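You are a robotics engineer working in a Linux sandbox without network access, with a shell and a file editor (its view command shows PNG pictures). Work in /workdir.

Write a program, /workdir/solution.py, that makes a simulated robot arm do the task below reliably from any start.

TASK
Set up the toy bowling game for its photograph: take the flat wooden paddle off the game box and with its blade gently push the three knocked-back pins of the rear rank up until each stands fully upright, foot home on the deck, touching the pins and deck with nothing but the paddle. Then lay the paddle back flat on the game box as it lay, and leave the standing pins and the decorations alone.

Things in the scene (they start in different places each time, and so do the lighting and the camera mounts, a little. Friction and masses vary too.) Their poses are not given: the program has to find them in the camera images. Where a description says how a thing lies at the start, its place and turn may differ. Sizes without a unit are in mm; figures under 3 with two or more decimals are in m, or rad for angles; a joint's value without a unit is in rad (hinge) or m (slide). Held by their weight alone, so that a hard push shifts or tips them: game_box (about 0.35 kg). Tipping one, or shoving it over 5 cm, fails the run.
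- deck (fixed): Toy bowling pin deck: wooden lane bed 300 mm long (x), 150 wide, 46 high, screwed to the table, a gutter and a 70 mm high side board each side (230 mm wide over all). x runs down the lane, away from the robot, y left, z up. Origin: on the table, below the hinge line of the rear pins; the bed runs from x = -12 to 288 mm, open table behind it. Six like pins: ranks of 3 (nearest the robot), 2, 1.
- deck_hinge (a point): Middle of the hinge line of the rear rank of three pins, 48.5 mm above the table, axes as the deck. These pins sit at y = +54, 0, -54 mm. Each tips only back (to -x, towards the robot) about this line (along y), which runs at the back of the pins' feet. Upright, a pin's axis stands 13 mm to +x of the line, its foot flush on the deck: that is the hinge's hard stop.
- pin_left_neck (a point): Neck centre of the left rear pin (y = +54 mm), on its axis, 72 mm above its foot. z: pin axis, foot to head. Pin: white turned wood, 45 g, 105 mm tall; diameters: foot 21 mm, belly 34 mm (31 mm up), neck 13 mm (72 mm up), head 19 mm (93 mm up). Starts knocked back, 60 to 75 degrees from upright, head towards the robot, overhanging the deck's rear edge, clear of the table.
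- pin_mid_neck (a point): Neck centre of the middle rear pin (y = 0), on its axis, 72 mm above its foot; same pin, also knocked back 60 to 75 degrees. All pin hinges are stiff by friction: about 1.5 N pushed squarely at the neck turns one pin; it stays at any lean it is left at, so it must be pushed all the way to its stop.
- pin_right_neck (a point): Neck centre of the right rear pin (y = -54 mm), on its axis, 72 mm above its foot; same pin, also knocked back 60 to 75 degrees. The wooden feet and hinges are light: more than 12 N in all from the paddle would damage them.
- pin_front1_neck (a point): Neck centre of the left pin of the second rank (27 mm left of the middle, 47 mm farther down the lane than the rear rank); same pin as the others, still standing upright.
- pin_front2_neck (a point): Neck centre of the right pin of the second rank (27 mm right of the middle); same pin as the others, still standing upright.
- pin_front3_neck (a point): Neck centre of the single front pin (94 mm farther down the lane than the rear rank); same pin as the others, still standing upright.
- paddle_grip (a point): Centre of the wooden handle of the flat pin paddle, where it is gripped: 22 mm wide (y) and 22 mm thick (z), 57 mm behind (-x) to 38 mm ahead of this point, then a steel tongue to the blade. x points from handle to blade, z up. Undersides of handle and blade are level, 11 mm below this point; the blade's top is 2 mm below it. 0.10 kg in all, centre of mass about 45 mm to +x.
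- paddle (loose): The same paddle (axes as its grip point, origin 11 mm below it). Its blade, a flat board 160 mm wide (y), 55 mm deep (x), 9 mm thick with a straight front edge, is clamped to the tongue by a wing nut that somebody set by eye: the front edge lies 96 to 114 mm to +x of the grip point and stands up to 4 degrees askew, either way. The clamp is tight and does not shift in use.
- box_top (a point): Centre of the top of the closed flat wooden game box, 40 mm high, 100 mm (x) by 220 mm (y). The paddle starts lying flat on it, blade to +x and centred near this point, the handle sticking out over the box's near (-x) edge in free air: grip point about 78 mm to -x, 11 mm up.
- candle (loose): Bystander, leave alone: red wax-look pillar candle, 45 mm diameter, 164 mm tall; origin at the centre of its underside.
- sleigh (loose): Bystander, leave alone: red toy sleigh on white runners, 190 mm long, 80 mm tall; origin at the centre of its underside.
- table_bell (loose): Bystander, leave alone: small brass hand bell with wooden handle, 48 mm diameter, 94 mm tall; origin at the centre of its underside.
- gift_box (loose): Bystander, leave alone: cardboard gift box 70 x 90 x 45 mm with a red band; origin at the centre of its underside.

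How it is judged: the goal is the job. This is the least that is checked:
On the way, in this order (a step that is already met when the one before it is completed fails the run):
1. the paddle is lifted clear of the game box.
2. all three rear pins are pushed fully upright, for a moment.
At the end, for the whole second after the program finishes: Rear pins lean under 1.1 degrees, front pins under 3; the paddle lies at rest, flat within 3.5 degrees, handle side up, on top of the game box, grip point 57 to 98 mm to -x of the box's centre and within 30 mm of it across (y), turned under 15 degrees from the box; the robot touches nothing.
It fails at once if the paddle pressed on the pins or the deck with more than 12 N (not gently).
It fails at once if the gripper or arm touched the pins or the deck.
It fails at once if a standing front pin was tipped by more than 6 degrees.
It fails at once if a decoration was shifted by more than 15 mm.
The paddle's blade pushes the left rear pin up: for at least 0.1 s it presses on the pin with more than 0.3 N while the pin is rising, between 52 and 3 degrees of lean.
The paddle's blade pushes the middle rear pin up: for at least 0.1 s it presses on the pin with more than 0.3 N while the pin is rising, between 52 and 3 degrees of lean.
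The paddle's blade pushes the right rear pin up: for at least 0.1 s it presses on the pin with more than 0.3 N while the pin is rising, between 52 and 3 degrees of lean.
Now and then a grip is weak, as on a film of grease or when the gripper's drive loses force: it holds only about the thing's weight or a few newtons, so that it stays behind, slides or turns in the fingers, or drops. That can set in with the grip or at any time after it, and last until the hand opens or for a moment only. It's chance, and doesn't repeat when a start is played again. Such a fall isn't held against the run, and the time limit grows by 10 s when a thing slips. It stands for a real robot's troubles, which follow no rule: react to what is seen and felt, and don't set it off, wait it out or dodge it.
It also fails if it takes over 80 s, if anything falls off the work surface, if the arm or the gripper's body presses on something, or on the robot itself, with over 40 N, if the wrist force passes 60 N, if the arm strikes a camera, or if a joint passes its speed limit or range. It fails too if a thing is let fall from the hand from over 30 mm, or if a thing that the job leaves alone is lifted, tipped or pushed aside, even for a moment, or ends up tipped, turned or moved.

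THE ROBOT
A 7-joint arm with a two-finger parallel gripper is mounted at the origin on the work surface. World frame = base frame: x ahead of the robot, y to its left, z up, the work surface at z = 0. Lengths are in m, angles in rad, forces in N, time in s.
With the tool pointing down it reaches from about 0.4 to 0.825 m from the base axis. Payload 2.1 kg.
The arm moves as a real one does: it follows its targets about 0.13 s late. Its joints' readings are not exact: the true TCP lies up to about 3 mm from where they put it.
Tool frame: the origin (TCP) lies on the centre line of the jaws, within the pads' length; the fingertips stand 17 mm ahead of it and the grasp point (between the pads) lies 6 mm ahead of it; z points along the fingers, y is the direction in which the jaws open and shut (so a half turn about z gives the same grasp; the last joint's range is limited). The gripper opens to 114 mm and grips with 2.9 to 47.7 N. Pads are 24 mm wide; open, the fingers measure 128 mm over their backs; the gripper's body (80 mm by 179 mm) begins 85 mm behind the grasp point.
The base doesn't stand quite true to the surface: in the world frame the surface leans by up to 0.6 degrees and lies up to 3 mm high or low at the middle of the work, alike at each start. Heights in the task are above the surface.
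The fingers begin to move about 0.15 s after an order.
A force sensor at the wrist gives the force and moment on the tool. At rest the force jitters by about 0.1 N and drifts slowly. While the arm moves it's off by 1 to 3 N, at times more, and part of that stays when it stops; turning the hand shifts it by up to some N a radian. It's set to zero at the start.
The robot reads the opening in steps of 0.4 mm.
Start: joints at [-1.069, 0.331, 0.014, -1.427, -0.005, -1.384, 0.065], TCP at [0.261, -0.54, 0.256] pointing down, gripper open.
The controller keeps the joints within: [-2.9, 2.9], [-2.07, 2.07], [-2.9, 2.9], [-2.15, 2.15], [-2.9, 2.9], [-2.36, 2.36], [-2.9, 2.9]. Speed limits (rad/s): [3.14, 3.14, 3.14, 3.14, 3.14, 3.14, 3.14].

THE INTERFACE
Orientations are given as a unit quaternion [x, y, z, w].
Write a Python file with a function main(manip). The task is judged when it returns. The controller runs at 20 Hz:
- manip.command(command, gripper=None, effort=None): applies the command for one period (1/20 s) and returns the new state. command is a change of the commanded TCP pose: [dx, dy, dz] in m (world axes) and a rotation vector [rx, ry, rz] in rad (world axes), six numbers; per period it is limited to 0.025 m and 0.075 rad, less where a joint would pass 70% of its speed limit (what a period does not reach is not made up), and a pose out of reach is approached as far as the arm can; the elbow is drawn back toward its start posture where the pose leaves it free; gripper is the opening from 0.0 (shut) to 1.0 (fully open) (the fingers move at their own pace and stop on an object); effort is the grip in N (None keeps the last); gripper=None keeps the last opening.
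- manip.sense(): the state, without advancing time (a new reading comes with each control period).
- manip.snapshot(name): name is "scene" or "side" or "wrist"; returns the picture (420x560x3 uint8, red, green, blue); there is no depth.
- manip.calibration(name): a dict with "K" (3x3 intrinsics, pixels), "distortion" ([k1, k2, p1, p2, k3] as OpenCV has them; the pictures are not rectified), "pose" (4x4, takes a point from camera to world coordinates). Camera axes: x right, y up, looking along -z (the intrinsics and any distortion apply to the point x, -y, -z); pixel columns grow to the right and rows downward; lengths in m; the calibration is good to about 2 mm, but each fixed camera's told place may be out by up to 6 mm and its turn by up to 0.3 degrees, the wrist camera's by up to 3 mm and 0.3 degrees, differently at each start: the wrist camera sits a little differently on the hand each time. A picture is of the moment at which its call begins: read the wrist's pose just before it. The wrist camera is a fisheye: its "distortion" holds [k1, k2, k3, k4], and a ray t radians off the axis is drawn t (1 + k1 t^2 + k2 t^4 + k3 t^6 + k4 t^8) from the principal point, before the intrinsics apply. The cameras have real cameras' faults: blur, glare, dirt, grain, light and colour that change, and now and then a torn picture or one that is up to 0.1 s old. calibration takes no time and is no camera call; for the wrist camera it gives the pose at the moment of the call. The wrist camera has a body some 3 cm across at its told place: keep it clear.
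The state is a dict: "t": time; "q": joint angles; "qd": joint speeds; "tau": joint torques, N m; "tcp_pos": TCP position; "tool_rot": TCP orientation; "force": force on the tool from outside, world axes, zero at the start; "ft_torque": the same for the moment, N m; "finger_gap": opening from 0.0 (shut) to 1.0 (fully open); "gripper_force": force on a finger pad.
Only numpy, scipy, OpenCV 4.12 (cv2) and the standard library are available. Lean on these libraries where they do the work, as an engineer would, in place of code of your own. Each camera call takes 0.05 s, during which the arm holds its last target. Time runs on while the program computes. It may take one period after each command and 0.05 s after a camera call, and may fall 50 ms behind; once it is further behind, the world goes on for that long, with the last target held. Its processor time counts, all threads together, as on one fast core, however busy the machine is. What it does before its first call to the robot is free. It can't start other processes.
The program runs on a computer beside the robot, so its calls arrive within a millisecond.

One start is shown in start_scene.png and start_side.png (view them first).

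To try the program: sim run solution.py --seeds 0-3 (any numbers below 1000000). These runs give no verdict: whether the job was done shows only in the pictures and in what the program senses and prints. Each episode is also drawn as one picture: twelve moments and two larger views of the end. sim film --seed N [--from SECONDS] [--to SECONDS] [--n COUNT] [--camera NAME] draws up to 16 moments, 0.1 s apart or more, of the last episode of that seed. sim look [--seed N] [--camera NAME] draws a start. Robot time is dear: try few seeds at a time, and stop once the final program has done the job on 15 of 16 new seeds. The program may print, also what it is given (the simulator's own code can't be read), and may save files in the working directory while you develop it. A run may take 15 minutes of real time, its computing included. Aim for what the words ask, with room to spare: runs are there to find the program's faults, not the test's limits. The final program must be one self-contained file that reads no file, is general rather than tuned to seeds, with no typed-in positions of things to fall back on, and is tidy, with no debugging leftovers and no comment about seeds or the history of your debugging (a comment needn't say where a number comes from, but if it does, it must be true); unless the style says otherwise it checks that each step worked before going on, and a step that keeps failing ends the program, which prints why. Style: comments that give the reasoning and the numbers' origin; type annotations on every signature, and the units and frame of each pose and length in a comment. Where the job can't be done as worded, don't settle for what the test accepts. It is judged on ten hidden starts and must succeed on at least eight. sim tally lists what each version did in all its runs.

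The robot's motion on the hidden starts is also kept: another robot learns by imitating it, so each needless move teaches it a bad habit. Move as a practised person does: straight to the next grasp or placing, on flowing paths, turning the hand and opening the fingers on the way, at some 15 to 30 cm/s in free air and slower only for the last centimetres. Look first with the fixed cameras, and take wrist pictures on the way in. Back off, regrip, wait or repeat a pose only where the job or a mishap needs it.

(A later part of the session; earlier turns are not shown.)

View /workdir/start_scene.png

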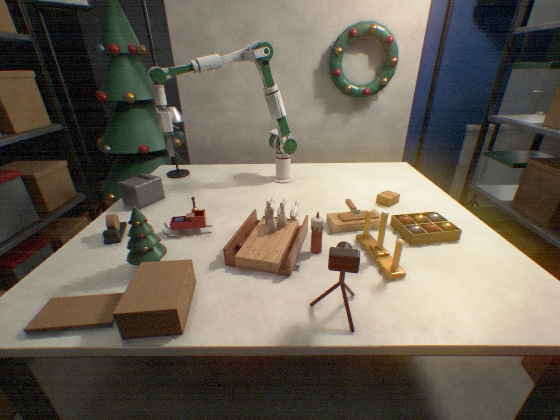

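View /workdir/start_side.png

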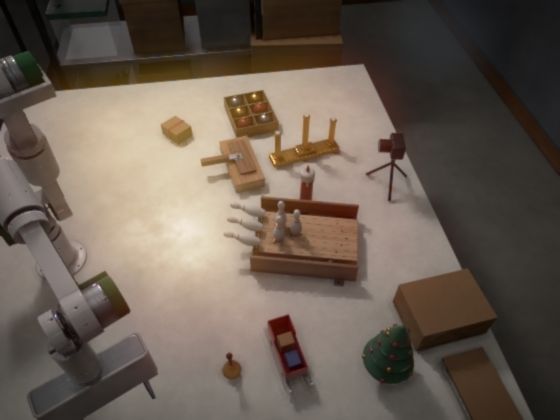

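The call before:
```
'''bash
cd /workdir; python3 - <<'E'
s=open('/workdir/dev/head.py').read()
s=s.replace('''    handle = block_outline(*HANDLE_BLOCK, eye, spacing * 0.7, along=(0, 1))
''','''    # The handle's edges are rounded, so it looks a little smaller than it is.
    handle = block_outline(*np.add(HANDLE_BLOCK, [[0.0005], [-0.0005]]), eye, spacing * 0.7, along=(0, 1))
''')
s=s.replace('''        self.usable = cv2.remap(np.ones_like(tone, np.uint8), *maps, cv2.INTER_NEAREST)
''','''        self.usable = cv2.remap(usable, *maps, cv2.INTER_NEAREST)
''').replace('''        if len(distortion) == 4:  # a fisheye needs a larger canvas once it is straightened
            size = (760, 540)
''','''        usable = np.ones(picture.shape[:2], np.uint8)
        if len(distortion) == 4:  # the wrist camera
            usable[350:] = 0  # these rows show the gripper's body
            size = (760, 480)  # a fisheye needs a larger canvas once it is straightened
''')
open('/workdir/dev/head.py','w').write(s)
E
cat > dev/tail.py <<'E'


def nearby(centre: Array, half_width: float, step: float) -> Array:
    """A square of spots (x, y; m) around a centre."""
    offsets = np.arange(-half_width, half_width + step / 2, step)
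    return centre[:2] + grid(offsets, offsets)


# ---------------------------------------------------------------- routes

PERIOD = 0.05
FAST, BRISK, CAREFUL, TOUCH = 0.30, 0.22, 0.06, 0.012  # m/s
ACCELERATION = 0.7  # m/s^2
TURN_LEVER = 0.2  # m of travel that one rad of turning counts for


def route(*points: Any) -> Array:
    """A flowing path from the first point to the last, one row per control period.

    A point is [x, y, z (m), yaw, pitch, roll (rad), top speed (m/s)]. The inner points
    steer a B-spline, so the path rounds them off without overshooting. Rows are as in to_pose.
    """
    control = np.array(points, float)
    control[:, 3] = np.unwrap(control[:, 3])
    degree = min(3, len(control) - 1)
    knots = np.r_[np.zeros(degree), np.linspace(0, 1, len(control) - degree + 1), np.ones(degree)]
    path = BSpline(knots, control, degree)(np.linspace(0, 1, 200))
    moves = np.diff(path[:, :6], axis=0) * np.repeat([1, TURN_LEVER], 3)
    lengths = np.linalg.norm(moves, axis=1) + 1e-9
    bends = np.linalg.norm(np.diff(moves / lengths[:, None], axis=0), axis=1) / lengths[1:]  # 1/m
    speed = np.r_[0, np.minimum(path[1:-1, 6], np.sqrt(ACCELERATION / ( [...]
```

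View /workdir/pics/a.png

```text
seed 0: ran (18.26 s, 0.21 s of it while the program computed)
  peaks (forces smoothed over 0.04 s; joint_speed as a share of its limit): {'wrist_N': 7.9, 'joint_speed': 0.13}
  printed:
    [-0.93769503 -0.77959632 -0.46363772]
    [-0.33918733 -0.08714719  0.46265312]
    [0.43053413 0.37230973 0.71937846]
    pick_up@0.4 carry_to_pins@5.4 raise_pins@8.2 press_home@11.0 put_back@12.3
    id 84981d
seed 0 drawn, picture: /workdir/pics/film_15_0.png
1 run
0.10  deck_shape [ 679.1 -118.5   -0.   -11.7    0.     0. ] [66.8 66.1 65.3] 0.63
0.10  deck_shape [ 679.  -118.7   -0.   -11.6    0.     0. ] [66.7 65.8 65.3] 0.61
0.10  deck_shape [ 677.9 -121.1   -0.   -10.9    0.     0. ] [67.3 68.6 66.6] 0.53
0.10  box_with_handle_shape [611.  263.3  -0.   16.5   0.   -0. ] [] 0.72
0.10  box_with_handle_shape [611.  263.1   0.   16.4   0.   -0. ] [] 0.74
0.10  box_with_handle_shape [653.3 567.5  -0.    3.9   0.   -0. ] [] 0.39
4.11 pick_up box_shape [614.2 256.5   0.9  17.9   0.1   0.1] [] 0.88
4.11 pick_up paddle in hand [ -4.7   5.4 -69.4  -2.6   0.3   0.3] [101.8   2.8] edge W [633.7 267.5  46.7  16.1  -0.3   0.3] 0.94
5.31 pick_up box_shape [614.3 256.3  -0.2  17.7   0.    0.2] [] 0.78
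5.31 pick_up paddle in hand [-2.9 -0.4 -3.4 -0.6 -0.1  0.5] [102.6   3.6] edge W [634.1 266.9  46.8  16.5  -0.3   0.5] 0.84
5.66 carry_to paddle in hand [-3.  -0.7 -3.8 -0.3 -0.4  0.7] [102.7   3.3] edge W [632.9 262.5  56.1  16.   -0.4   0.6] 0.89
8.16 raise_pi paddle in hand [-3.1 -0.8 -4.3  0.1 -0.   0.7] [102.8   3. ] edge W [ 593.4 -100.3   67.4  -11.5    0.    -0. ] 0.90
8.16 raise_pi deck_shape [ 685.  -113.    -5.4  -10.5    0.2    0.4] [70.1 60.5 70.7] 0.60
9.06 raise_pi paddle in hand [-3.1 -0.6 -4.6 -0.1  0.2  0.8] [102.7   3.2] edge W [ 614.3 -101.9   92.3  -10.9    0.2   -0. ] 0.82
9.06 raise_pi deck_shape [ 684.5 -112.9   -5.6  -10.5    0.2    0.4] [56.6 57.3 55.9] 0.83
9.71 raise_pi paddle in hand [-3.2 -0.7 -4.9 -0.1 -0.1  0.8] [102.8   3.2] edge W [ 635.8 -104.9  118.   -10.5   -0.7   -0. ] 0.88
9.71 raise_pi deck_shape [ 683.8 -112.7   -5.9  -10.3    0.1    0.5] [34.4 35.  34.3] 0.87
10.31 raise_pi paddle in hand [-3.2 -0.7 -5.  -0.  -0.4  0.8] [102.9   3.2] edge W [ 656.4 -108.1  133.5  -10.2   -0.7   -0.1] 0.87
10.31 raise_pi deck_shape [ 683.9 -112.8   -5.7  -10.3    0.3    0.6] [19.5 20.2 20.8] 0.83
12.76 put_back paddle in hand [-3.2 -0.7 -4.9  0.  -0.5  0.8] [103.    3.1] edge W [ 678.2 -113.2  142.4  -10.4   -0.7   -0.1] 0.83
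12.76 put_back deck_shape [ 681.8 -112.5   -5.2  -10.4    0.7    0.6] [-0.9 -0.8 -0.5] 0.82
12.81 put_back paddle in hand [-3.3 -0.7 -5.  -0.  -0.5  0.8] [103.    3.2] edge W [ 674.  -112.   141.6  -10.4   -0.3   -0.1] 0.84
12.81 put_back deck_shape [ 681.5 -112.3   -4.2  -10.4    1.1    0.6] [-0.3 -0.1  0.5] 0.84
12.86 put_back paddle in hand [-3.2 -0.7 -4.9  0.  -0.6  0.7] [103.    3.1] edge W [ 673.  -111.8  142.   -10.4   -0.5   -0.1] 0.81
12.86 put_back deck_shape [ 682.  -112.3   -4.2  -10.5    1.1    0.6] [0.4 0.4 0.7] 0.89
16.91 put_back paddle in hand [-27.6  -1.8 -86.7   0.1  -0.2   1. ] [104.7   3. ] edge W [611.4 261.5  33.9  16.3  -0.2   0.6] 0.67
0.41 pick_up [ 262.5 -539.2  245.   -64.1    0.3    0.1] [ 2.2  2.5 -0.2] F [-0.3 -0.3 -0.1] M [-0.3 -0.1 -0.5] 114.2 0.0 q4 -1.43
0.46 pick_up [ 262.5 -539.3  245.1  -64.1    0.3    0. ] [ 2.2  2.5 -0.2] F [-0.1 -0.4  0. ] M [-2.4  1.1 -0.5] 114.2 0.0 q4 -1.43
0.51 pick_up [ 262.6 -538.4  245.3  -64.     0.3   -0. ] [ 2.2  2.5 -0.2] F [-1.  -0.  -0.3] M [-2.4  5.9  0.6] 114.2 0.0 q4 -1.43
0.56 pick_up [ 264.4 -536.4  245.6  -63.8    0.3   -0. ] [ 2.2  2.5 -0.2] F [-0.7  0.6 -0.9] M [-0.4  1.3  0.7] 111.1 0.0 q4 -1.44
0.61 pick_up [ 266.5 -534.1  246.1  -63.5    0.2   -0. ] [ 5.2  6.  -0.5] F [-1.  -0.1  0. ] M [-3.3  1.4 -0.6] 105.8 0.0 q4 -1.44
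0.66 pick_up [ 269.  -530.9  246.4  -63.1    0.1   -0.1] [ 5.8  6.7 -0.5] F [-1.   0.   0.1] M [-2.7  4.  -0.5] 99.3 0.0 q4 -1.44
0.71 pick_up [ 272.9 -526.1  246.5  -62.6    0.1   -0.1] [ 6.9  8.  -0.6] F [-2.1 -0.9  0.4] M [-2.7  4.4  0.8] 92.9 0.0 q4 -1.45
0.76 pick_up [ 278.2 -519.8  246.5  -61.8    0.1   -0.1] [ 8.   9.4 -0.8] F [-3.1 -2.   1.2] M [-3.2  4.3 -0.8] 86.0 0.0 q4 -1.46
0.81 pick_up [ 284.7 -512.2  246.3  -60.9    0.    -0.1] [ 8.8 10.6 -0.8] F [-2.3 -0.8 -0.5] M [-3.5  4.  -0.4] 79.2 0.0 q4 -1.47
0.86 pick_up [ 292.5 -503.2  246.   -59.8    0.    -0.1] [ 9.  11.  -0.9] F [ 0.2 -2.4 -0.3] M [-3.   3.8  0.6] 72.3 0.0 q4 -1.49
0.91 pick_up [ 301.4 -493.   245.4  -58.6   -0.    -0. ] [ 8.9 11.1 -0.9] F [-1.  -1.2 -1.7] M [-2.2  3.6  0. ] 65.8 0.0 q4 -1.50
0.96 pick_up [ 311.3 -481.9  244.7  -57.2   -0.     0. ] [ 8.8 11.1 -0.9] F [-2.3 -1.7 -0.7] M [-1.8  3.6  0.4] 62.0 0.0 q4 -1.51
1.01 pick_up [ 322.  -470.1  243.9  -55.8   -0.1    0.1] [ 8.7 11.2 -0.9] F [ 1.   0.6 -0.9] M [-1.3 -1.6 -0.2] 60.9 0.0 q4 -1.53
1.06 pick_up [ 332.1 -458.   243.   -54.3   -0.     0.1] [ 8.6 11.3 -0.9] F [-0.5  1.6  0. ] M [ 1.1  0.9 -0. ] 60.1 0.0 q4 -1.54
1.11 pick_up [ 341.1 -446.6  242.2  -52.9   -0.1    0.1] [ 8.5 11.4 -0.9] F [-0.1  0.7 -0.3] M [0.4 1.9 0.2] 60.1 0.0 q4 -1.55
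1.16 pick_up [ 349.3 -435.5  241.4  -51.6   -0.1    0.1] [ 8.4 11.4 -0.9] F [ 0.1  0.4 -0.2] M [-0.   3.   0.6] 60.1 0.0 q4 -1.57
1.21 pick_up [ 357.7 -424.1  240.5  -50.3   -0.1    0.1] [ 8.3 11.5 -0.9] F [ 0.9  1.8 -0.8] M [-1.   1.8  0.2] 60.1 0.0 q4 -1.58
1.26 pick_up [ 366.1 -412.6  239.6  -49.    -0.1    0. ] [ 8.1 11.6 -0.9] F [-1.5  0.1 -0.3] M [0.4 1.1 0.7] 60.1 0.0 q4 -1.59
1.31 pick_up [ 374.4 -401.   238.7  -47.7   -0.1    0.1] [ 8.  11.7 -0.9] F [-3.2  0.7 -1.1] M [0.7 1.9 0.7] 60.1 0.0 q4 -1.60
1.36 pick_up [ 382.5 -389.3  237.9  -46.3   -0.1    0. ] [ 7.9 11.8 -0.9] F [-0.7  3.  -1.7] M [1.2 2.5 0.4] 60.1 0.0 q4 -1.61
1.41 pick_up [ 390.4 -377.6  237.   -45.    -0.1    0. ] [ 7.7 11.8 -0.9] F [-1.2  1.5 -1.2] M [ 0.8  2.1 -0.1] 60.1 0.0 q4 -1.62
1.46 pick_up [ 398.3 -365.8  236.   -43.7   -0.1    0. ] [ 7.6 11.9 -0.9] F [-0.7 -0.4 -1.2] M [0.2 1.8 0.9] 60.1 0.0 q4 -1.63
1.51 pick_up [ 406.  -354.   235.1  -42.3   -0.1    0. ] [ 7.5 12.  -0.9] F [ 0.4  0.6 -0.9] M [-0.4  2.1  0.4] 60.1 0.0 q4 -1.64
1.56 pick_up [ 413.5 -342.   234.2  -41.    -0.1    0. ] [ 7.3 12.1 -1. ] F [-2.1  0.9  0.4] M [0.2 2.7 0.7] 60.1 0.0 q4 -1.64
1.61 pick_up [ 420.9 -330.   233.3  -39.7   -0.1    0. ] [ 7.1 12.2 -1. ] F [-0.8  2.2  1.2] M [0.1 3.1 0.1] 60.1 0.0 q4 -1.65
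1.66 pick_up [ 428.2 -317.8  232.3  -38.3   -0.1    0. ] [ 7.  12.3 -1. ] F [-0.3 -0.2  1. ] M [1.2 3.4 0.8] 60.1 0.0 q4 -1.66
1.71 pick_up [ 435.3 -305.6  231.4  -37.    -0.1    0. ] [ 6.8 12.3 -1. ] F [ 0.2  0.6 -0.5] M [-0.2  2.7  0.1] 60.1 0.0 q4 -1.66
1.76 pick_up [ 442.3 -293.3  230.4  -35.6   -0.1    0. ] [ 6.6 12.4 -1. ] F [-1.5  0.9 -1.5] M [0.9 3.5 1.3] 60.1 0.0 q4 -1.67
1.81 pick_up [ 449.  -281.   229.5  -34.3   -0.2    0. ] [ 6.4 12.5 -1. ] F [-1.7  0.9 -1.4] M [0.7 2.7 0.7] 60.1 0.0 q4 -1.68
1.86 pick_up [ 455.6 -268.5  228.5  -32.9   -0.2    0. ] [ 6.3 12.6 -1. ] F [ 0.6 -1.7 -0.6] M [0.2 2.8 0.4] 60.1 0.0 q4 -1.68
1.91 pick_up [ 462.  -256.   227.5  -31.6   -0.2    0. ] [ 6.1 12.7 -1. ] F [-0.3 -0.8  0.2] M [0.  3.2 1.1] 60.1 0.0 q4 -1.68
1.96 pick_up [ 468.2 -243.4  226.5  -30.2   -0.2    0. ] [ 5.8 12.7 -1. ] F [ 0.4 -1.8 -0.4] M [0.3 3.5 0.4] 60.1 0.0 q4 -1.69
2.01 pick_up [ 474.3 -230.8  225.5  -28.9   -0.2    0. ] [ 5.6 12.8 -1.1] F [-0.2 -1.1  0. ] M [-0.5  4.4  0.8] 60.1 0.0 q4 -1.69
2.06 pick_up [ 480.1 -218.   224.4  -27.5   -0.2    0. ] [ 5.4 12.9 -1.1] F [-0.8 -0.1  0.1] M [-0.8  3.9  0.4] 60.1 0.0 q4 -1.70
2.11 pick_up [ 485.7 -205.1  223.4  -26.1   -0.2    0. ] [ 5.2 13.  -1.1] F [-1.2  0.2  0.4] M [-0.3  2.7  0.7] 60.1 0.0 q4 -1.70
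2.16 pick_up [ 491.1 -192.2  222.3  -24.8   -0.2    0. ] [ 5.  13.  -1.1] F [-2.4 -0.1 -1. ] M [0.  2.8 0.7] 60.1 0.0 q4 -1.70
2.21 pick_up [ 496.3 -179.3  221.4  -23.4   -0.2    0. ] [ 4.7 13.1 -1.1] F [-3.7 -0.7  0. ] M [0.5 4.9 1.4] 60.1 0.0 q4 -1.70
2.26 pick_up [ 501.2 -166.3  220.6  -22.1   -0.3    0. ] [ 4.5 13.1 -1.2] F [-0.4  0.6  1.3] M [0.4 4.1 1.6] 60.1 0.0 q4 -1.71
2.31 pick_up [ 505.9 -153.2  220.   -20.7   -0.3    0. ] [ 4.2 13.2 -1.2] F [-1.7  1.2  1.8] M [-0.2  3.5  0.2] 60.1 0.0 q4 -1.71
2.36 pick_up [ 510.4 -140.   219.5  -19.4   -0.4   -0. ] [ 4.  13.2 -1.2] F [-2.4  0.2 -0.5] M [0.2 6.1 1.5] 60.1 0.0 q4 -1.71
2.41 pick_up [ 514.7 -126.8  218.7  -18.1   -0.4   -0. ] [ 3.7 13.3 -1.2] F [-0.2 -0.4 -0.5] M [-0.6  4.4  0.5] 60.1 0.0 q4 -1.71
2.46 pick_up [ 518.7 -113.6  217.7  -16.7   -0.5   -0. ] [ 3.4 13.3 -1.3] F [-2.  -0.2 -1. ] M [-0.4  4.6  1.3] 60.1 0.0 q4 -1.71
2.51 pick_up [ 522.4 -100.3  216.6  -15.4   -0.5   -0. ] [ 3.2 13.3 -1.3] F [-3.  -1.7 -1.5] M [-0.4  4.5  1.1] 60.1 0.0 q4 -1.71
2.56 pick_up [525.8 -87.  215.4 -14.1  -0.5  -0. ] [ 2.9 13.3 -1.3] F [-1.8 -0.4  0.8] M [-0.8  4.8  0.8] 60.1 0.0 q4 -1.71
2.61 pick_up [529.  -73.7 214.1 -12.7  -0.5  -0. ] [ 2.6 13.3 -1.4] F [-2.  -1.  -0.8] M [-0.5  5.5  1.3] 60.1 0.0 q4 -1.71
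2.66 pick_up [531.9 -60.3 212.8 -11.4  -0.5  -0. ] [ 2.3 13.3 -1.4] F [-1.3 -0.4 -0.3] M [-0.2  5.2  1.8] 60.1 0.0 q4 -1.71
2.71 pick_up [534.5 -47.1 211.5 -10.1  -0.5  -0. ] [ 2.  13.3 -1.5] F [-1.9  0.8 -1.6] M [-0.4  4.6  1.3] 60.1 0.0 q4 -1.71
2.76 pick_up [536.7 -33.9 210.   -8.9  -0.5  -0. ] [ 1.8 13.3 -1.5] F [ 0.   1.7 -1.9] M [0.3 4.8 0.9] 60.1 0.0 q4 -1.71
2.81 pick_up [538.6 -20.8 208.4  -7.6  -0.5  -0. ] [ 1.5 13.2 -1.6] F [-1.1 -0.6 -0.8] M [-0.1  5.7  1.7] 60.1 0.0 q4 -1.71
2.86 pick_up [540.2  -7.8 206.8  -6.4  -0.5  -0. ] [ 1.2 13.1 -1.6] F [-1.6 -1.5  0.4] M [0.5 6.  0.8] 60.1 0.0 q4 -1.71
2.91 pick_up [541.4   5.  205.   -5.2  -0.4  -0.1] [ 0.9 13.1 -1.7] F [-0.9 -1.4 -0.6] M [-0.3  5.1  0.4] 60.1 0.0 q4 -1.71
2.96 pick_up [542.4  17.5 203.2  -4.   -0.4  -0.1] [ 0.7 13.  -1.8] F [-2.3 -0.5  0.8] M [-0.7  5.8  1. ] 60.1 0.0 q4 -1.71
3.01 pick_up [543.   29.8 201.3  -2.8  -0.4  -0.1] [ 0.4 12.8 -1.9] F [-4.  -2.9  0.3] M [0.4 6.4 2. ] 60.1 0.0 q4 -1.71
3.06 pick_up [543.5  41.9 199.3  -1.7  -0.4  -0.1] [ 0.2 12.7 -2. ] F [-1.5 -0.8  1.8] M [-2.3  5.5  0.4] 60.1 0.0 q4 -1.71
3.11 pick_up [543.8  54.4 197.1  -0.5  -0.3  -0.1] [-0.  12.6 -2.1] F [-0.3  0.8 -0.3] M [-2.2  5.4  1.1] 60.1 0.0 q4 -1.71
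3.16 pick_up [543.7  67.2 194.9   0.6  -0.3  -0.2] [-0.2 12.4 -2.2] F [-2.6 -0.9 -1. ] M [-1.4  5.5  2.3] 60.1 0.0 q4 -1.71
3.21 pick_up [543.4  80.  192.5   1.8  -0.3  -0.2] [-0.3 12.2 -2.4] F [-2.5 -2.1  0. ] M [-1.9  5.7  1.5] 60.1 0.0 q4 -1.71
3.26 pick_up [542.9  92.6 190.1   3.   -0.2  -0.2] [-0.4 11.9 -2.5] F [-0.9 -0.5  0.2] M [0.3 7.9 1.5] 60.1 0.0 q4 -1.71
3.31 pick_up [542.6 104.7 187.7   4.1  -0.2  -0.2] [-0.5 11.7 -2.7] F [-0.5 -2.5 -0.3] M [-1.8  6.1  1.4] 60.1 0.0 q4 -1.71
3.36 pick_up [542.2 116.5 185.2   5.2  -0.2  -0.2] [-0.5 11.3 -2.9] F [-2.  -2.5 -0.8] M [-1.6  7.1  1.6] 60.1 0.0 q4 -1.71
3.41 pick_up [541.8 128.2 182.6   6.2  -0.2  -0.2] [-0.5 11.  -3.2] F [-3.3 -1.5  0.7] M [-0.7  6.4  2. ] 60.1 0.0 q4 -1.71
3.46 pick_up [541.3 139.6 179.7   7.2  -0.2  -0.2] [-0.4 10.6 -3.4] F [-1.8 -0.6  0.2] M [0.5 7.6 1.7] 60.1 0.0 q4 -1.71
3.51 pick_up [540.9 150.7 176.6   8.2  -0.3  -0.2] [-0.4 10.1 -3.8] F [-1.  -0.3 -1.4] M [-0.6  6.6  2. ] 60.1 0.0 q4 -1.71
3.56 pick_up [540.5 161.4 173.3   9.2  -0.3  -0.2] [-0.4  9.6 -4.1] F [-1.  -3.  -0.9] M [-1.5  7.1  1. ] 60.1 0.0 q4 -1.70
3.61 pick_up [540.  171.6 169.6  10.1  -0.3  -0.2] [-0.4  9.  -4.4] F [-2.3 -0.1 -2.5] M [-2.   7.3  2.2] 60.1 0.0 q4 -1.70
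3.66 pick_up [539.6 181.3 165.7  11.   -0.3  -0.2] [-0.3  8.3 -4.8] F [-3.2 -1.5 -1.1] M [-0.6  6.6  1.8] 60.1 0.0 q4 -1.70
3.71 pick_up [539.2 190.6 161.4  11.8  -0.3  -0.2] [-0.3  7.5 -5.2] F [-2.2 -2.5  0.2] M [-1.8  6.7  2. ] 60.1 0.0 q4 -1.70
3.76 pick_up [538.8 199.7 156.7  12.7  -0.3  -0.2] [-0.3  6.7 -5.6] F [-1.3 -1.4  1.1] M [-0.9  7.4  2.2] 60.1 0.0 q4 -1.70
3.81 pick_up [538.2 208.2 151.7  13.4  -0.3  -0.1] [-0.2  5.7 -5.9] F [-1.4 -1.3 -0.7] M [-0.2  7.2  2.2] 60.1 0.0 q4 -1.70
3.86 pick_up [538.  215.8 146.3  14.1  -0.3  -0.1] [-0.2  4.7 -6.1] F [-1.6 -0.8 -0.3] M [-0.1  7.4  2.1] 60.1 0.0 q4 -1.70
3.91 pick_up [538.1 222.6 140.7  14.7  -0.3  -0. ] [-0.2  3.8 -6.2] F [-1.3 -0.8 -0.9] M [-0.   8.4  1.7] 60.1 0.0 q4 -1.70
3.96 pick_up [538.7 228.6 135.1  15.2  -0.4   0. ] [-0.1  2.9 -6.1] F [-2.6  0.  -0.6] M [-0.2  7.5  2.5] 60.1 0.0 q4 -1.70
4.01 pick_up [539.6 233.6 129.7  15.6  -0.5   0.1] [-0.1  2.2 -5.9] F [-2.4  0.3 -0.1] M [1.7 8.5 2.7] 60.1 0.0 q4 -1.70
4.06 pick_up [540.3 236.7 123.9  15.8  -0.5   0.1] [-0.1  1.6 -5.7] F [-1.9 -1.2  1.4] M [2.2 7.  2. ] 60.1 0.0 q4 -1.70
4.11 pick_up [540.6 238.  117.7  15.9  -0.5   0. ] [-0.   1.2 -5.4] F [-1.4 -1.3  0.4] M [0.  6.6 2.1] 60.1 0.0 q4 -1.70
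4.21 pick_up [540.5 238.  106.9  15.9  -0.3  -0. ] [-0.3  1.  -5.8] F [-1.5 -1.2  0. ] M [0.9 8.5 1.6] 60.1 0.0 q4 -1.71
4.26 pick_up [541.1 237.  103.1  15.6  -0.3  -0.1] [-0.2  0.8 -5.3] F [-1.9 -1.9  1. ] M [-1.4  7.5  2. ] 60.1 0.0 q4 -1.71
4.31 pick_up [541.7 236.4  98.6  15.1  -0.4  -0.1] [-0.1  0.5 -5. ] F [-2.1 -0.9 -0.5] M [-0.6  7.8  2.1] 60.1 0.0 q4 -1.72
4.36 pick_up [542.  236.1  93.6  14.6  -0.4  -0.2] [-0.1  0.4 -4.6] F [-2.  -1.9 -0.9] M [-8.5  2.7  1.9] 60.1 0.0 q4 -1.72
4.41 pick_up [541.4 237.2  88.7  14.3  -0.3  -0.2] [-0.1  0.3 -4.3] F [-3.  -0.2  0.1] M [-2.8  6.9  2.2] 60.1 0.0 q4 -1.72
4.46 pick_up [540.7 238.8  83.9  14.   -0.3  -0.1] [-0.1  0.2 -4.1] F [-1.2 -0.6 -0.9] M [-2.5  5.8  1.9] 60.1 0.0 q4 -1.73
4.51 pick_up [539.9 240.5  79.4  13.9  -0.3  -0.1] [-0.   0.1 -3.9] F [-1.7 -1.1 -0.6] M [-2.7  7.4  2.2] 60.1 0.0 q4 -1.73
4.56 pick_up [539.1 242.4  75.2  13.9  -0.3  -0.1] [-0.   0.1 -3.7] F [-1.6  0.1 -1. ] M [-1.4  7.6  2.2] 60.1 0.0 q4 -1.73
4.61 pick_up [538.6 244.1  71.3  13.9  -0.3  -0. ] [-0.   0.  -3.5] F [-2.  -0.6 -0. ] M [-0.1  9.   2.2] 60.1 0.0 q4 -1.73
4.66 pick_up [538.2 245.4  67.5  13.9  -0.3   0. ] [-0.   0.  -3.3] F [-1.7 -1.6 -0.4] M [-1.3  7.3  2.1] 60.1 0.0 q4 -1.74
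4.71 pick_up [537.9 246.   64.   13.8  -0.3   0.1] [-0.   0.  -3.2] F [-2.6 -1.4  0.4] M [1.9 7.9 1.7] 60.1 0.0 q4 -1.74
4.76 pick_up [538.1 245.3  60.6  13.7  -0.3   0. ] [-0.   0.  -2.2] F [-2.4 -1.7 -0. ] M [-2.   6.2  1.6] 60.1 0.0 q4 -1.74
4.81 pick_up [538.3 244.3  57.6  13.5  -0.3   0. ] [-0.   0.  -1.3] F [-2.4 -1.8 -0.5] M [-2.   7.6  1.8] 60.1 0.0 q4 -1.74
4.86 pick_up [538.5 243.4  55.2  13.4  -0.3  -0. ] [-0.  0. -0.] F [-1.8 -1.7 -0.6] M [-2.7  7.   2.1] 60.1 0.0 q4 -1.74
4.91 pick_up [538.7 242.6  53.8  13.3  -0.3  -0.1] [-0.  0. -0.] F [-1.7 -1.2 -0.3] M [-2.1  7.5  2.2] 60.1 0.0 q4 -1.74
4.96 pick_up [538.8 242.   53.   13.2  -0.3  -0.1] [-0.  0. -0.] F [-2.  -0.9 -0.1] M [-1.   6.6  2.3] 60.1 0.0 q4 -1.74
5.01 pick_up [538.6 241.7  52.5  13.2  -0.2  -0.1] [-0.  0. -0.] F [-2.  -1.3 -0.3] M [-2.4  7.6  2.1] 57.1 0.0 q4 -1.74
5.06 pick_up [538.2 241.6  52.2  13.2  -0.2  -0.1] [-0.  0. -0.] F [-2.1 -1.3 -0.4] M [-1.8  6.6  1.8] 51.8 0.0 q4 -1.74
5.11 pick_up [537.8 241.7  51.9  13.2  -0.2  -0.1] [-0.  0. -0.] F [-2.6 -1.2 -0.4] M [-2.3  7.8  2. ] 45.3 0.0 q4 -1.74
5.16 pick_up [537.2 242.1  51.6  13.3  -0.1  -0.1] [-0.  0. -0.] F [-2.9 -1.6 -0.9] M [-2.3  7.9  2.3] 38.8 0.0 q4 -1.74
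< truncated lines 132-239 >
....  -0.2  0.3] F [-4.9  0.  -2.1] M [19.2 77.6  0.9] 21.7 47.6 q4 -1.61
10.91 raise_pi [576.7 -90.1 146.8 -13.5   0.1  -0.8] [ 0.6 -0.1  0.2] F [-3.8  0.  -2.2] M [18.4 76.8  1.5] 21.7 47.6 q4 -1.61
10.96 raise_pi [577.7 -90.2 147.1 -13.5   0.1  -0.8] [ 0.6 -0.1  0.2] F [-3.9  0.4 -2.5] M [18.4 75.6  1.2] 21.7 47.6 q4 -1.61
11.01 press_ho [578.5 -90.4 147.3 -13.5   0.1  -0.8] [ 0.6 -0.1  0.1] F [-4.3  0.2 -2.2] M [18.1 76.5  1. ] 21.7 47.6 q4 -1.60
11.06 press_ho [579.2 -90.5 147.5 -13.5   0.1  -0.8] [ 0.6 -0.1  0. ] F [-4.2  0.3 -2. ] M [18.5 76.2  0.9] 21.7 47.6 q4 -1.60
11.11 press_ho [579.8 -90.6 147.6 -13.5   0.1  -0.8] [ 0.6 -0.1  0. ] F [-4.6 -0.1 -2.4] M [17.9 77.3  0.7] 21.7 47.6 q4 -1.60
11.16 press_ho [580.4 -90.7 147.6 -13.5   0.1  -0.8] [ 0.6 -0.1  0. ] F [-5.   0.6 -2.4] M [18.4 77.1  1.2] 21.7 47.6 q4 -1.60
11.21 press_ho [581.  -90.8 147.7 -13.5   0.1  -0.8] [ 0.6 -0.1  0. ] F [-4.8  0.8 -2.5] M [18.3 76.6  0.7] 21.7 47.6 q4 -1.60
11.26 press_ho [581.6 -91.  147.7 -13.5   0.1  -0.8] [ 0.6 -0.1  0. ] F [-4.9 -0.1 -2. ] M [18.6 76.6  1.6] 21.7 47.6 q4 -1.60
11.31 press_ho [582.2 -91.1 147.7 -13.5   0.1  -0.8] [ 0.6 -0.1  0. ] F [-4.8  0.  -2. ] M [18.3 76.5  1.2] 21.7 47.6 q4 -1.59
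11.36 press_ho [582.8 -91.2 147.7 -13.5   0.1  -0.8] [ 0.6 -0.1  0. ] F [-4.9  0.2 -2. ] M [19.2 76.9  1. ] 21.7 47.6 q4 -1.59
11.41 press_ho [583.4 -91.3 147.7 -13.5   0.1  -0.8] [ 0.6 -0.1  0. ] F [-4.4 -0.1 -2.4] M [19.4 75.9  1.8] 21.7 47.6 q4 -1.59
11.46 press_ho [584.  -91.4 147.7 -13.5   0.1  -0.8] [ 0.6 -0.1  0. ] F [-4.2  0.1 -2.2] M [18.2 75.   1.5] 21.7 47.6 q4 -1.59
11.51 press_ho [584.5 -91.5 147.7 -13.5   0.1  -0.8] [ 0.6 -0.1  0. ] F [-4.5  0.4 -2.4] M [18.8 74.8  1.6] 21.7 47.6 q4 -1.59
11.56 press_ho [585.2 -91.6 147.7 -13.5   0.1  -0.8] [ 0.6 -0.1  0. ] F [-4.7  0.3 -1.7] M [19.  74.7  2.1] 21.7 47.6 q4 -1.59
11.61 press_ho [585.7 -91.7 147.7 -13.5   0.1  -0.8] [ 0.6 -0.1  0. ] F [-4.8  0.3 -1.7] M [19.6 74.7  1.3] 21.7 47.6 q4 -1.59
11.66 press_ho [586.3 -91.8 147.7 -13.5   0.1  -0.8] [ 0.6 -0.1  0. ] F [-4.4  0.1 -1.3] M [19.2 74.6  1.1] 21.7 47.6 q4 -1.58
11.71 press_ho [586.9 -91.9 147.7 -13.6   0.1  -0.8] [ 0.6 -0.1  0. ] F [-4.5  0.2 -1.5] M [18.8 73.3  1.7] 21.7 47.6 q4 -1.58
11.76 press_ho [587.5 -92.  147.7 -13.6   0.1  -0.8] [ 0.6 -0.1  0. ] F [-4.4  0.1 -1.5] M [17.8 74.2  1.2] 21.7 47.6 q4 -1.58
11.81 press_ho [588.1 -92.1 147.7 -13.6   0.1  -0.8] [ 0.6 -0.1  0. ] F [-4.5  0.3 -1.7] M [19.4 73.8  0.7] 21.7 47.6 q4 -1.58
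11.86 press_ho [588.7 -92.3 147.7 -13.6   0.1  -0.8] [ 0.6 -0.1  0. ] F [-4.7  0.1 -1.6] M [18.4 73.6  1.4] 21.7 47.6 q4 -1.58
11.91 press_ho [589.2 -92.4 147.7 -13.6   0.1  -0.8] [ 0.6 -0.1  0. ] F [-4.   0.3 -1.5] M [18.9 73.1  0.8] 21.7 47.6 q4 -1.58
11.96 press_ho [589.8 -92.5 147.7 -13.6   0.1  -0.8] [ 0.6 -0.1  0. ] F [-3.8  0.3 -2. ] M [18.8 73.9  0.6] 21.7 47.6 q4 -1.57
12.01 press_ho [589.9 -92.5 147.6 -13.6   0.2  -0.8] [ 0.6 -0.1  0. ] F [-5.4  0.4 -1.5] M [22.7 91.5 -0.6] 21.7 47.6 q4 -1.57
12.06 press_ho [590.  -92.5 147.6 -13.6   0.3  -0.8] [ 0.6 -0.1  0. ] F [-6.5  1.1 -0.7] M [ 28.4 109.1  -0.6] 21.7 47.6 q4 -1.57
12.11 press_ho [590.  -92.5 147.6 -13.6   0.4  -0.8] [ 0.6 -0.1  0. ] F [-7.6  1.1  0.2] M [ 32.8 127.5  -1. ] 21.7 47.6 q4 -1.57
12.16 press_ho [590.1 -92.5 147.5 -13.6   0.4  -0.8] [-0. -0.  0.] F [-8.5  1.6  0.5] M [ 35.7 142.1  -1.1] 21.7 47.6 q4 -1.57
12.21 press_ho [590.1 -92.6 147.4 -13.6   0.5  -0.8] [-0. -0.  0.] F [-8.9  1.2  0.5] M [ 36.7 149.3  -1.4] 21.7 47.6 q4 -1.57
12.26 press_ho [590.1 -92.6 147.3 -13.6   0.5  -0.8] [-0. -0.  0.] F [-9.   1.7  0.6] M [ 36.9 151.8  -1.1] 21.7 47.6 q4 -1.57
12.31 press_ho [590.1 -92.6 147.3 -13.6   0.5  -0.8] [-0. -0.  0.] F [-9.3  1.6  0.7] M [ 37.8 154.1  -1.3] 21.7 47.6 q4 -1.57
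12.36 put_back [590.1 -92.6 147.3 -13.6   0.5  -0.8] [-0.7  0.1 -0. ] F [-9.2  1.7  0.6] M [ 38.  154.9  -0.9] 21.7 47.6 q4 -1.57
12.41 put_back [590.1 -92.6 147.3 -13.6   0.5  -0.8] [-2.2  0.4  0. ] F [-9.6  1.7  0.7] M [ 38.1 156.4  -1.1] 21.7 47.6 q4 -1.57
12.46 put_back [590.1 -92.6 147.3 -13.6   0.5  -0.8] [-2.7  0.5  0. ] F [-9.5  1.7  0.9] M [ 37.  156.9  -2. ] 21.7 47.6 q4 -1.57
12.51 put_back [590.  -92.6 147.2 -13.6   0.4  -0.8] [-2.7  0.5  0. ] F [-7.   1.8 -0.3] M [ 32.8 115.5   0.7] 21.7 47.6 q4 -1.57
12.56 put_back [589.9 -92.6 147.2 -13.6   0.1  -0.8] [-2.7  0.5 -0. ] F [-3.9  1.3 -1.9] M [23.7 65.8  2. ] 21.7 47.6 q4 -1.58
12.61 put_back [589.5 -93.  147.5 -13.6  -0.2  -0.8] [-2.7  0.5 -0. ] F [-1.7  0.3 -1.4] M [-0.1  7.3  1. ] 21.7 47.6 q4 -1.58
12.66 put_back [588.6 -92.9 148.  -13.6  -0.5  -0.8] [-2.7  0.5 -0. ] F [-1.2 -0.6 -1. ] M [2.5 6.7 1.1] 21.7 47.6 q4 -1.59
12.71 put_back [585.8 -92.2 148.2 -13.6  -0.5  -0.7] [-2.2  0.4 -0. ] F [-1.7 -1.3 -0.6] M [2.8 6.7 1.4] 21.7 47.6 q4 -1.60
12.76 put_back [580.8 -91.2 148.1 -13.6  -0.2  -0.8] [-0.7  0.1  0. ] F [-2.  -0.4 -0.9] M [1.8 6.3 1.4] 21.7 47.6 q4 -1.61
12.96 put_back [574.3 -89.7 148.  -13.5   0.1  -0.8] [ 0.5 -0.3 -1.1] F [-1.5 -0.6 -0.9] M [1.8 9.7 0.7] 21.7 47.6 q4 -1.62
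13.01 put_back [574.3 -89.7 147.6 -13.5   0.   -0.8] [-2.7  1.1  0.2] F [-1.1 -1.  -1.1] M [1.3 6.2 0.7] 21.7 47.6 q4 -1.62
13.06 put_back [574.2 -89.5 147.  -13.5  -0.1  -0.8] [-3.6  2.6  0. ] F [-1.2 -0.4 -1.2] M [1.7 6.6 1. ] 21.7 47.6 q4 -1.62
13.11 put_back [573.4 -89.1 146.8 -13.5  -0.4  -0.8] [-3.9  4.3 -0.2] F [ 0.3 -0.1 -1.7] M [ -0.7 -10.7   1.3] 21.7 47.6 q4 -1.63
13.16 put_back [569.4 -88.  146.7 -13.5  -0.2  -0.8] [-3.9  6.  -0.4] F [-0.9 -1.  -0.8] M [-2.   7.9  1.1] 21.7 47.6 q4 -1.64
13.21 put_back [564.8 -85.  146.6 -13.6  -0.1  -0.9] [-3.8  7.6 -0.6] F [-1.  -1.6 -1. ] M [-4.5  8.2  1.1] 21.7 47.6 q4 -1.65
13.26 put_back [560.  -79.3 146.3 -13.2   0.1  -0.9] [-3.6  8.8 -0.8] F [-1.8 -0.1 -1.1] M [-3.2  8.5  0.9] 21.7 47.6 q4 -1.66
13.31 put_back [555.5 -71.9 145.9 -12.6   0.3  -0.9] [-3.1  9.  -0.8] F [-2.  -1.1 -1.9] M [-1.2 18.9  0.5] 21.7 47.6 q4 -1.68
13.36 put_back [552.6 -63.3 145.3 -11.9   0.2  -0.8] [-2.8  9.  -0.8] F [-0.2 -1.2 -1.8] M [-2.5  7.6  0.4] 21.7 47.6 q4 -1.69
13.41 put_back [549.7 -53.9 144.5 -11.1   0.2  -0.8] [-2.5  9.1 -0.9] F [-0.6  0.  -1.6] M [2.3 9.9 1.1] 21.7 47.6 q4 -1.70
13.46 put_back [547.1 -44.2 143.7 -10.3   0.2  -0.8] [-2.2  9.1 -0.9] F [-1.8  0.2  0.7] M [-0.  10.6  1. ] 21.7 47.6 q4 -1.71
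13.51 put_back [544.7 -34.4 142.9  -9.4   0.1  -0.8] [-2.1  9.1 -0.9] F [-2.2  0.7 -1.8] M [0.9 9.6 1.6] 21.7 47.6 q4 -1.72
13.56 put_back [542.5 -24.3 141.9  -8.6   0.1  -0.7] [-1.9  9.  -1. ] F [-2.4 -0.3 -1.7] M [-0.7  9.9  1.1] 21.7 47.6 q4 -1.73
13.61 put_back [540.4 -14.3 140.9  -7.7   0.1  -0.7] [-1.7  9.  -1. ] F [-2.2  0.5 -2.4] M [9.4 9.7 1.4] 21.7 47.6 q4 -1.74
13.66 put_back [538.5  -5.6 140.   -6.8   0.1  -0.7] [-1.6  9.  -1. ] F [-2.2 -0.8 -1.3] M [1.7 9.7 1.3] 21.7 47.6 q4 -1.75
13.71 put_back [536.7   2.9 139.   -6.1   0.1  -0.7] [-1.5  9.  -1. ] F [-2.9 -0.7 -1.7] M [0.4 9.9 0.9] 21.7 47.6 q4 -1.75
13.76 put_back [535.   11.7 138.   -5.4   0.1  -0.7] [-1.4  9.  -1. ] F [-1.9 -1.  -1. ] M [ 1.2 10.1  1.6] 21.7 47.6 q4 -1.76
13.81 put_back [533.5  20.4 136.9  -4.7   0.1  -0.7] [-1.3  8.9 -1. ] F [-3.2 -1.7 -0.7] M [ 0.7 10.5  1.5] 21.7 47.6 q4 -1.76
13.86 put_back [532.1  29.1 135.9  -4.    0.1  -0.7] [-1.2  8.9 -1.1] F [-3.  -0.4 -1.4] M [ 0.7 10.4  0.9] 21.7 47.6 q4 -1.77
13.91 put_back [530.8  37.9 134.8  -3.3   0.1  -0.7] [-1.1  8.9 -1.1] F [-2.6 -1.9 -1.1] M [-1.  10.5  0.7] 21.7 47.6 q4 -1.77
13.96 put_back [529.6  46.6 133.7  -2.6   0.1  -0.7] [-1.   8.8 -1.1] F [-4.2 -1.3  0.4] M [ 1.  10.1  1.7] 21.7 47.6 q4 -1.78
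14.01 put_back [528.5  55.3 132.7  -1.9   0.1  -0.6] [-0.9  8.8 -1.1] F [-2.5 -1.2  0.1] M [-0.3 10.5  2.3] 21.7 47.6 q4 -1.78
14.06 put_back [527.4  64.  131.6  -1.2   0.1  -0.6] [-0.8  8.7 -1.2] F [-2.   1.  -0.7] M [ 1.5 11.   1.8] 21.7 47.6 q4 -1.78
14.11 put_back [526.6  72.8 130.9  -0.4   0.   -0.6] [-0.8  8.7 -1.2] F [-1.7 -0.5 -0.2] M [ 0.7 10.7  1.6] 21.7 47.6 q4 -1.78
14.16 put_back [525.8  81.5 130.3   0.3  -0.   -0.6] [-0.7  8.6 -1.2] F [-2.2  0.8 -1.1] M [ 0.4 11.6  1.4] 21.7 47.6 q4 -1.79
14.21 put_back [525.2  90.1 129.9   1.   -0.1  -0.6] [-0.6  8.5 -1.2] F [-1.1 -0.6 -0.6] M [-0.4 11.   1.7] 21.7 47.6 q4 -1.79
14.26 put_back [524.6  98.7 128.8   1.7  -0.1  -0.6] [-0.5  8.5 -1.3] F [-1.7 -1.5 -2.4] M [ 0.4 11.1  1.6] 21.7 47.6 q4 -1.79
14.31 put_back [523.8 107.2 127.3   2.4  -0.1  -0.6] [-0.4  8.4 -1.3] F [-2.3  0.2 -0.4] M [ 0.9 10.4  1.5] 21.7 47.6 q4 -1.79
14.36 put_back [522.7 115.5 125.5   3.1  -0.   -0.6] [-0.4  8.3 -1.4] F [-2.1 -1.3 -1.3] M [-0.2  9.8  1.4] 21.7 47.6 q4 -1.79
14.41 put_back [521.5 123.7 123.4   3.8   0.1  -0.6] [-0.3  8.2 -1.4] F [-0.6 -1.5 -1.4] M [-0.6  9.3  1.8] 21.7 47.6 q4 -1.79
14.46 put_back [520.2 131.7 121.1   4.5   0.2  -0.6] [-0.2  8.1 -1.5] F [-2.3 -1.1 -1.8] M [-2.  13.7  1.1] 21.7 47.6 q4 -1.79
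14.51 put_back [519.7 139.8 119.3   5.1   0.2  -0.6] [-0.1  8.  -1.5] F [-2.  -0.7  0.3] M [-1.5 13.   1.7] 21.7 47.6 q4 -1.78
14.56 put_back [519.8 148.  117.9   5.8   0.2  -0.6] [ 0.   7.8 -1.6] F [-1.4 -1.  -1.5] M [-1.2 11.5  1.9] 21.7 47.6 q4 -1.78
14.61 put_back [520.1 156.2 116.6   6.5   0.2  -0.6] [ 0.1  7.7 -1.7] F [-1.9 -1.6 -0.6] M [-0.8 10.   1.6] 21.7 47.6 q4 -1.78
14.66 put_back [520.4 164.2 115.1   7.1   0.2  -0.5] [ 0.3  7.5 -1.8] F [-3.1 -1.2 -1.3] M [-0.6 11.   1.4] 21.7 47.6 q4 -1.77
14.71 put_back [520.8 172.  113.6   7.7   0.1  -0.5] [ 0.4  7.3 -1.9] F [-2.4 -1.  -1. ] M [-1.2 12.6  1.4] 21.7 47.6 q4 -1.77
14.76 put_back [521.2 179.6 111.9   8.3   0.1  -0.5] [ 0.5  7.1 -2.1] F [-2.5 -0.8 -0.6] M [-0.7 10.7  2. ] 21.7 47.6 q4 -1.76
14.81 put_back [521.7 187.1 110.1   8.9   0.1  -0.5] [ 0.7  6.8 -2.2] F [-1.8  0.2  0.1] M [-0.4 11.1  1.8] 21.7 47.6 q4 -1.76
14.86 put_back [522.3 194.3 108.1   9.5   0.1  -0.5] [ 0.8  6.5 -2.4] F [-3.3 -1.6 -2.4] M [-0.5 11.3  2. ] 21.7 47.6 q4 -1.75
14.91 put_back [523.  201.2 106.   10.    0.1  -0.5] [ 1.   6.1 -2.6] F [-3.4 -2.1 -2.3] M [-1.1 11.5  2.4] 21.7 47.6 q4 -1.75
14.96 put_back [523.8 207.8 103.7  10.6   0.1  -0.5] [ 1.1  5.7 -2.9] F [-2.9 -1.4 -0.3] M [-1.1 12.   1.1] 21.7 47.6 q4 -1.74
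15.01 put_back [524.8 214.1 101.1  11.    0.1  -0.5] [ 1.2  5.2 -3.2] F [-2.9 -1.9 -1.9] M [ 0.1 11.4  1.4] 21.7 47.6 q4 -1.74
15.06 put_back [525.9 219.9  98.4  11.5   0.   -0.4] [ 1.3  4.5 -3.4] F [-2.7 -0.6 -0.2] M [-0.9 12.   1.6] 21.7 47.6 q4 -1.73
15.11 put_back [527.1 225.2  95.3  11.9   0.   -0.4] [ 1.4  3.7 -3.7] F [-2.7  0.1 -0.2] M [-1.  12.8  1.7] 21.7 47.6 q4 -1.73
15.16 put_back [528.4 229.9  92.   12.2   0.   -0.4] [ 1.4  2.9 -3.8] F [-3.3 -0.1 -1.4] M [-0.2 11.5  2.5] 21.7 47.6 q4 -1.72
15.21 put_back [529.7 233.8  88.4  12.5   0.   -0.4] [ 1.2  2.  -3.8] F [-2.6 -1.2 -0.9] M [-0.1 11.2  1.7] 21.7 47.6 q4 -1.72
15.26 put_back [530.9 237.1  84.6  12.8   0.   -0.4] [ 1.   1.3 -3.6] F [-2.4 -1.1 -1.8] M [-1.7 10.9  2.1] 21.7 47.6 q4 -1.71
15.31 put_back [531.9 240.   80.8  13.    0.   -0.4] [ 0.7  0.8 -3.3] F [-3.2 -0.8 -2. ] M [-0.5 10.5  1.9] 21.7 47.6 q4 -1.71
15.36 put_back [532.9 242.3  77.2  13.1   0.   -0.3] [ 0.5  0.5 -2.9] F [-1.8 -1.4 -2. ] M [ 1.3 12.5  2.5] 21.7 47.6 q4 -1.71
15.41 put_back [534.1 243.6  73.9  13.2  -0.1  -0.3] [ 0.4  0.3 -2.5] F [-2.1 -1.5 -0.4] M [ 0.2 11.5  2.1] 21.7 47.6 q4 -1.71
15.46 put_back [535.2 244.1  71.   13.3  -0.1  -0.3] [ 0.2  0.2 -2.2] F [-1.7 -0.1 -0.8] M [-0.5 10.8  1.9] 21.7 47.6 q4 -1.71
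15.51 put_back [535.9 244.1  68.5  13.2  -0.2  -0.4] [ 0.2  0.1 -1.8] F [-2.1 -1.2 -1.3] M [-1.3 10.6  1.6] 21.7 47.6 q4 -1.71
15.56 put_back [536.3 243.8  66.5  13.2  -0.1  -0.4] [ 0.1  0.  -1.6] F [-2.  -1.9 -1.3] M [-3.6 10.   1.4] 21.7 47.6 q4 -1.71
15.61 put_back [536.4 243.6  64.8  13.2  -0.1  -0.4] [ 0.   0.  -1.3] F [-1.4 -1.2 -1.2] M [-1.1 10.1  1.3] 21.7 47.6 q4 -1.71
15.66 put_back [536.2 243.4  63.4  13.2   0.   -0.5] [ 0.  0. -1.] F [-1.  -1.4 -1.8] M [-1.4 10.   1.8] 21.7 47.6 q4 -1.71
15.71 put_back [536.2 243.4  62.2  13.2   0.1  -0.5] [ 0.   0.  -0.6] F [-1.8 -1.  -0.8] M [-3.2 13.5  1.6] 21.7 47.6 q4 -1.71
15.76 put_back [536.9 243.7  61.3  13.2  -0.   -0.4] [0. 0. 0.] F [-1.2 -0.9 -1.4] M [-1.4  9.3  2.2] 21.7 47.6 q4 -1.71
15.81 put_back [537.2 244.   60.7  13.1  -0.1  -0.4] [0. 0. 0.] F [-2.1 -1.  -1.3] M [-0.9 10.9  2.6] 21.7 47.6 q4 -1.71
15.86 put_back [537.1 244.   60.4  13.1  -0.1  -0.4] [0. 0. 0.] F [-2.2 -0.8 -1.5] M [-1.3 12.4  2. ] 21.7 47.6 q4 -1.71
15.91 put_back [536.7 243.8  60.2  13.1  -0.   -0.4] [0. 0. 0.] F [-2.1 -0.4 -1.6] M [-0.9 11.9  2.4] 21.7 47.6 q4 -1.71
15.96 put_back [536.5 243.7  60.   13.1  -0.   -0.4] [0. 0. 0.] F [-2.3 -0.7 -1.4] M [-1.6 12.9  2.4] 21.7 47.6 q4 -1.71
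16.01 put_back [536.5 243.7  59.9  13.1  -0.   -0.4] [0. 0. 0.] F [-2.3 -0.6 -1. ] M [ 0.2 10.9  2. ] 21.7 47.6 q4 -1.71
16.06 put_back [536.6 243.7  59.9  13.2  -0.   -0.4] [0. 0. 0.] F [-1.8 -1.  -0. ] M [-0.5  7.6  1.8] 24.7 0.0 q4 -1.71
16.11 put_back [536.9 243.9  59.8  13.2  -0.1  -0.4] [0. 0. 0.] F [-2.2 -0.9  0. ] M [-1.3  7.3  2.5] 30.4 0.0 q4 -1.71
16.16 put_back [537.3 244.1  59.7  13.1  -0.2  -0.4] [0. 0. 0.] F [-2.2 -0.9 -0.2] M [-1.2  7.6  2.3] 36.5 0.0 q4 -1.71
16.21 put_back [537.7 244.4  59.5  13.2  -0.3  -0.3] [0. 0. 0.] F [-2.1 -1.4 -0.4] M [-1.7  7.   1.8] 43.0 0.0 q4 -1.71
16.26 put_back [537.6 244.4  59.4  13.2  -0.3  -0.3] [0. 0. 0.] F [-1.9 -1.2 -0.1] M [-0.5  5.8  2. ] 49.9 0.0 q4 -1.71
16.31 put_back [536.8 244.   59.2  13.2  -0.2  -0.4] [0.  0.  0.8] F [-2.3 -1.6 -0.1] M [-1.6  8.4  1.8] 55.9 0.0 q4 -1.71
16.36 put_back [536.3 243.8  59.2  13.2  -0.1  -0.4] [0.  0.  2.5] F [-2.1 -1.4 -0.1] M [-1.5  8.   2.6] 58.6 0.0 q4 -1.71
16.41 put_back [535.5 243.4  59.2  13.2   0.   -0.4] [0.  0.  4.1] F [-2.4 -1.4  0.1] M [-0.1  3.7  2. ] 59.4 0.0 q4 -1.71
16.46 put_back [534.1 242.7  59.7  13.2   0.3  -0.5] [0.  0.  5.8] F [-2.6 -1.5 -0.4] M [-1.8  7.4  0.9] 59.7 0.0 q4 -1.71
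16.51 put_back [533.4 242.4  62.6  13.1   0.5  -0.5] [0.  0.1 7.5] F [-2.  -0.5 -0.5] M [-1.   6.8  2.4] 60.1 0.0 q4 -1.71
16.56 put_back [533.7 242.5  68.   13.1   0.5  -0.5] [0.  0.1 9.1] F [-3.  -1.6 -1.2] M [-2.3  6.9  2.1] 60.1 0.0 q4 -1.70
16.61 put_back [534.6 243.   75.5  13.1   0.3  -0.5] [ 0.   0.1 10.4] F [-1.8 -1.2 -1. ] M [0.5 3.9 1.5] 60.1 0.0 q4 -1.69
16.66 put_back [535.1 243.3  84.5  13.1   0.3  -0.5] [0.  0.1 9.1] F [-2.7 -0.8  0.2] M [-1.5  7.2  2.3] 60.1 0.0 q4 -1.68
16.71 put_back [535.6 243.5  94.   13.1   0.2  -0.5] [0.  0.1 7.5] F [-2.7  0.2 -0.1] M [-0.7  6.8  1.9] 60.1 0.0 q4 -1.67
16.76 put_back [536.  243.7 103.   13.1   0.1  -0.5] [0.  0.  5.8] F [-2.6 -0.3  0.3] M [-1.8  6.7  2. ] 60.1 0.0 q4 -1.67
16.81 put_back [536.3 243.9 110.8  13.1   0.1  -0.4] [0.  0.  4.1] F [-1.6 -0.6  1.1] M [-1.2  6.4  2. ] 60.1 0.0 q4 -1.66
16.86 put_back [536.3 244.  117.3  13.1   0.1  -0.4] [0.  0.  2.5] F [-1.4 -1.7  0.5] M [-1.9  7.   2. ] 60.1 0.0 q4 -1.65
16.91 put_back [536.3 244.1 122.2  13.1   0.   -0.4] [0.  0.  0.8] F [-1.5 -1.3 -0.2] M [-1.8  6.8  2.1] 60.1 0.0 q4 -1.64
```

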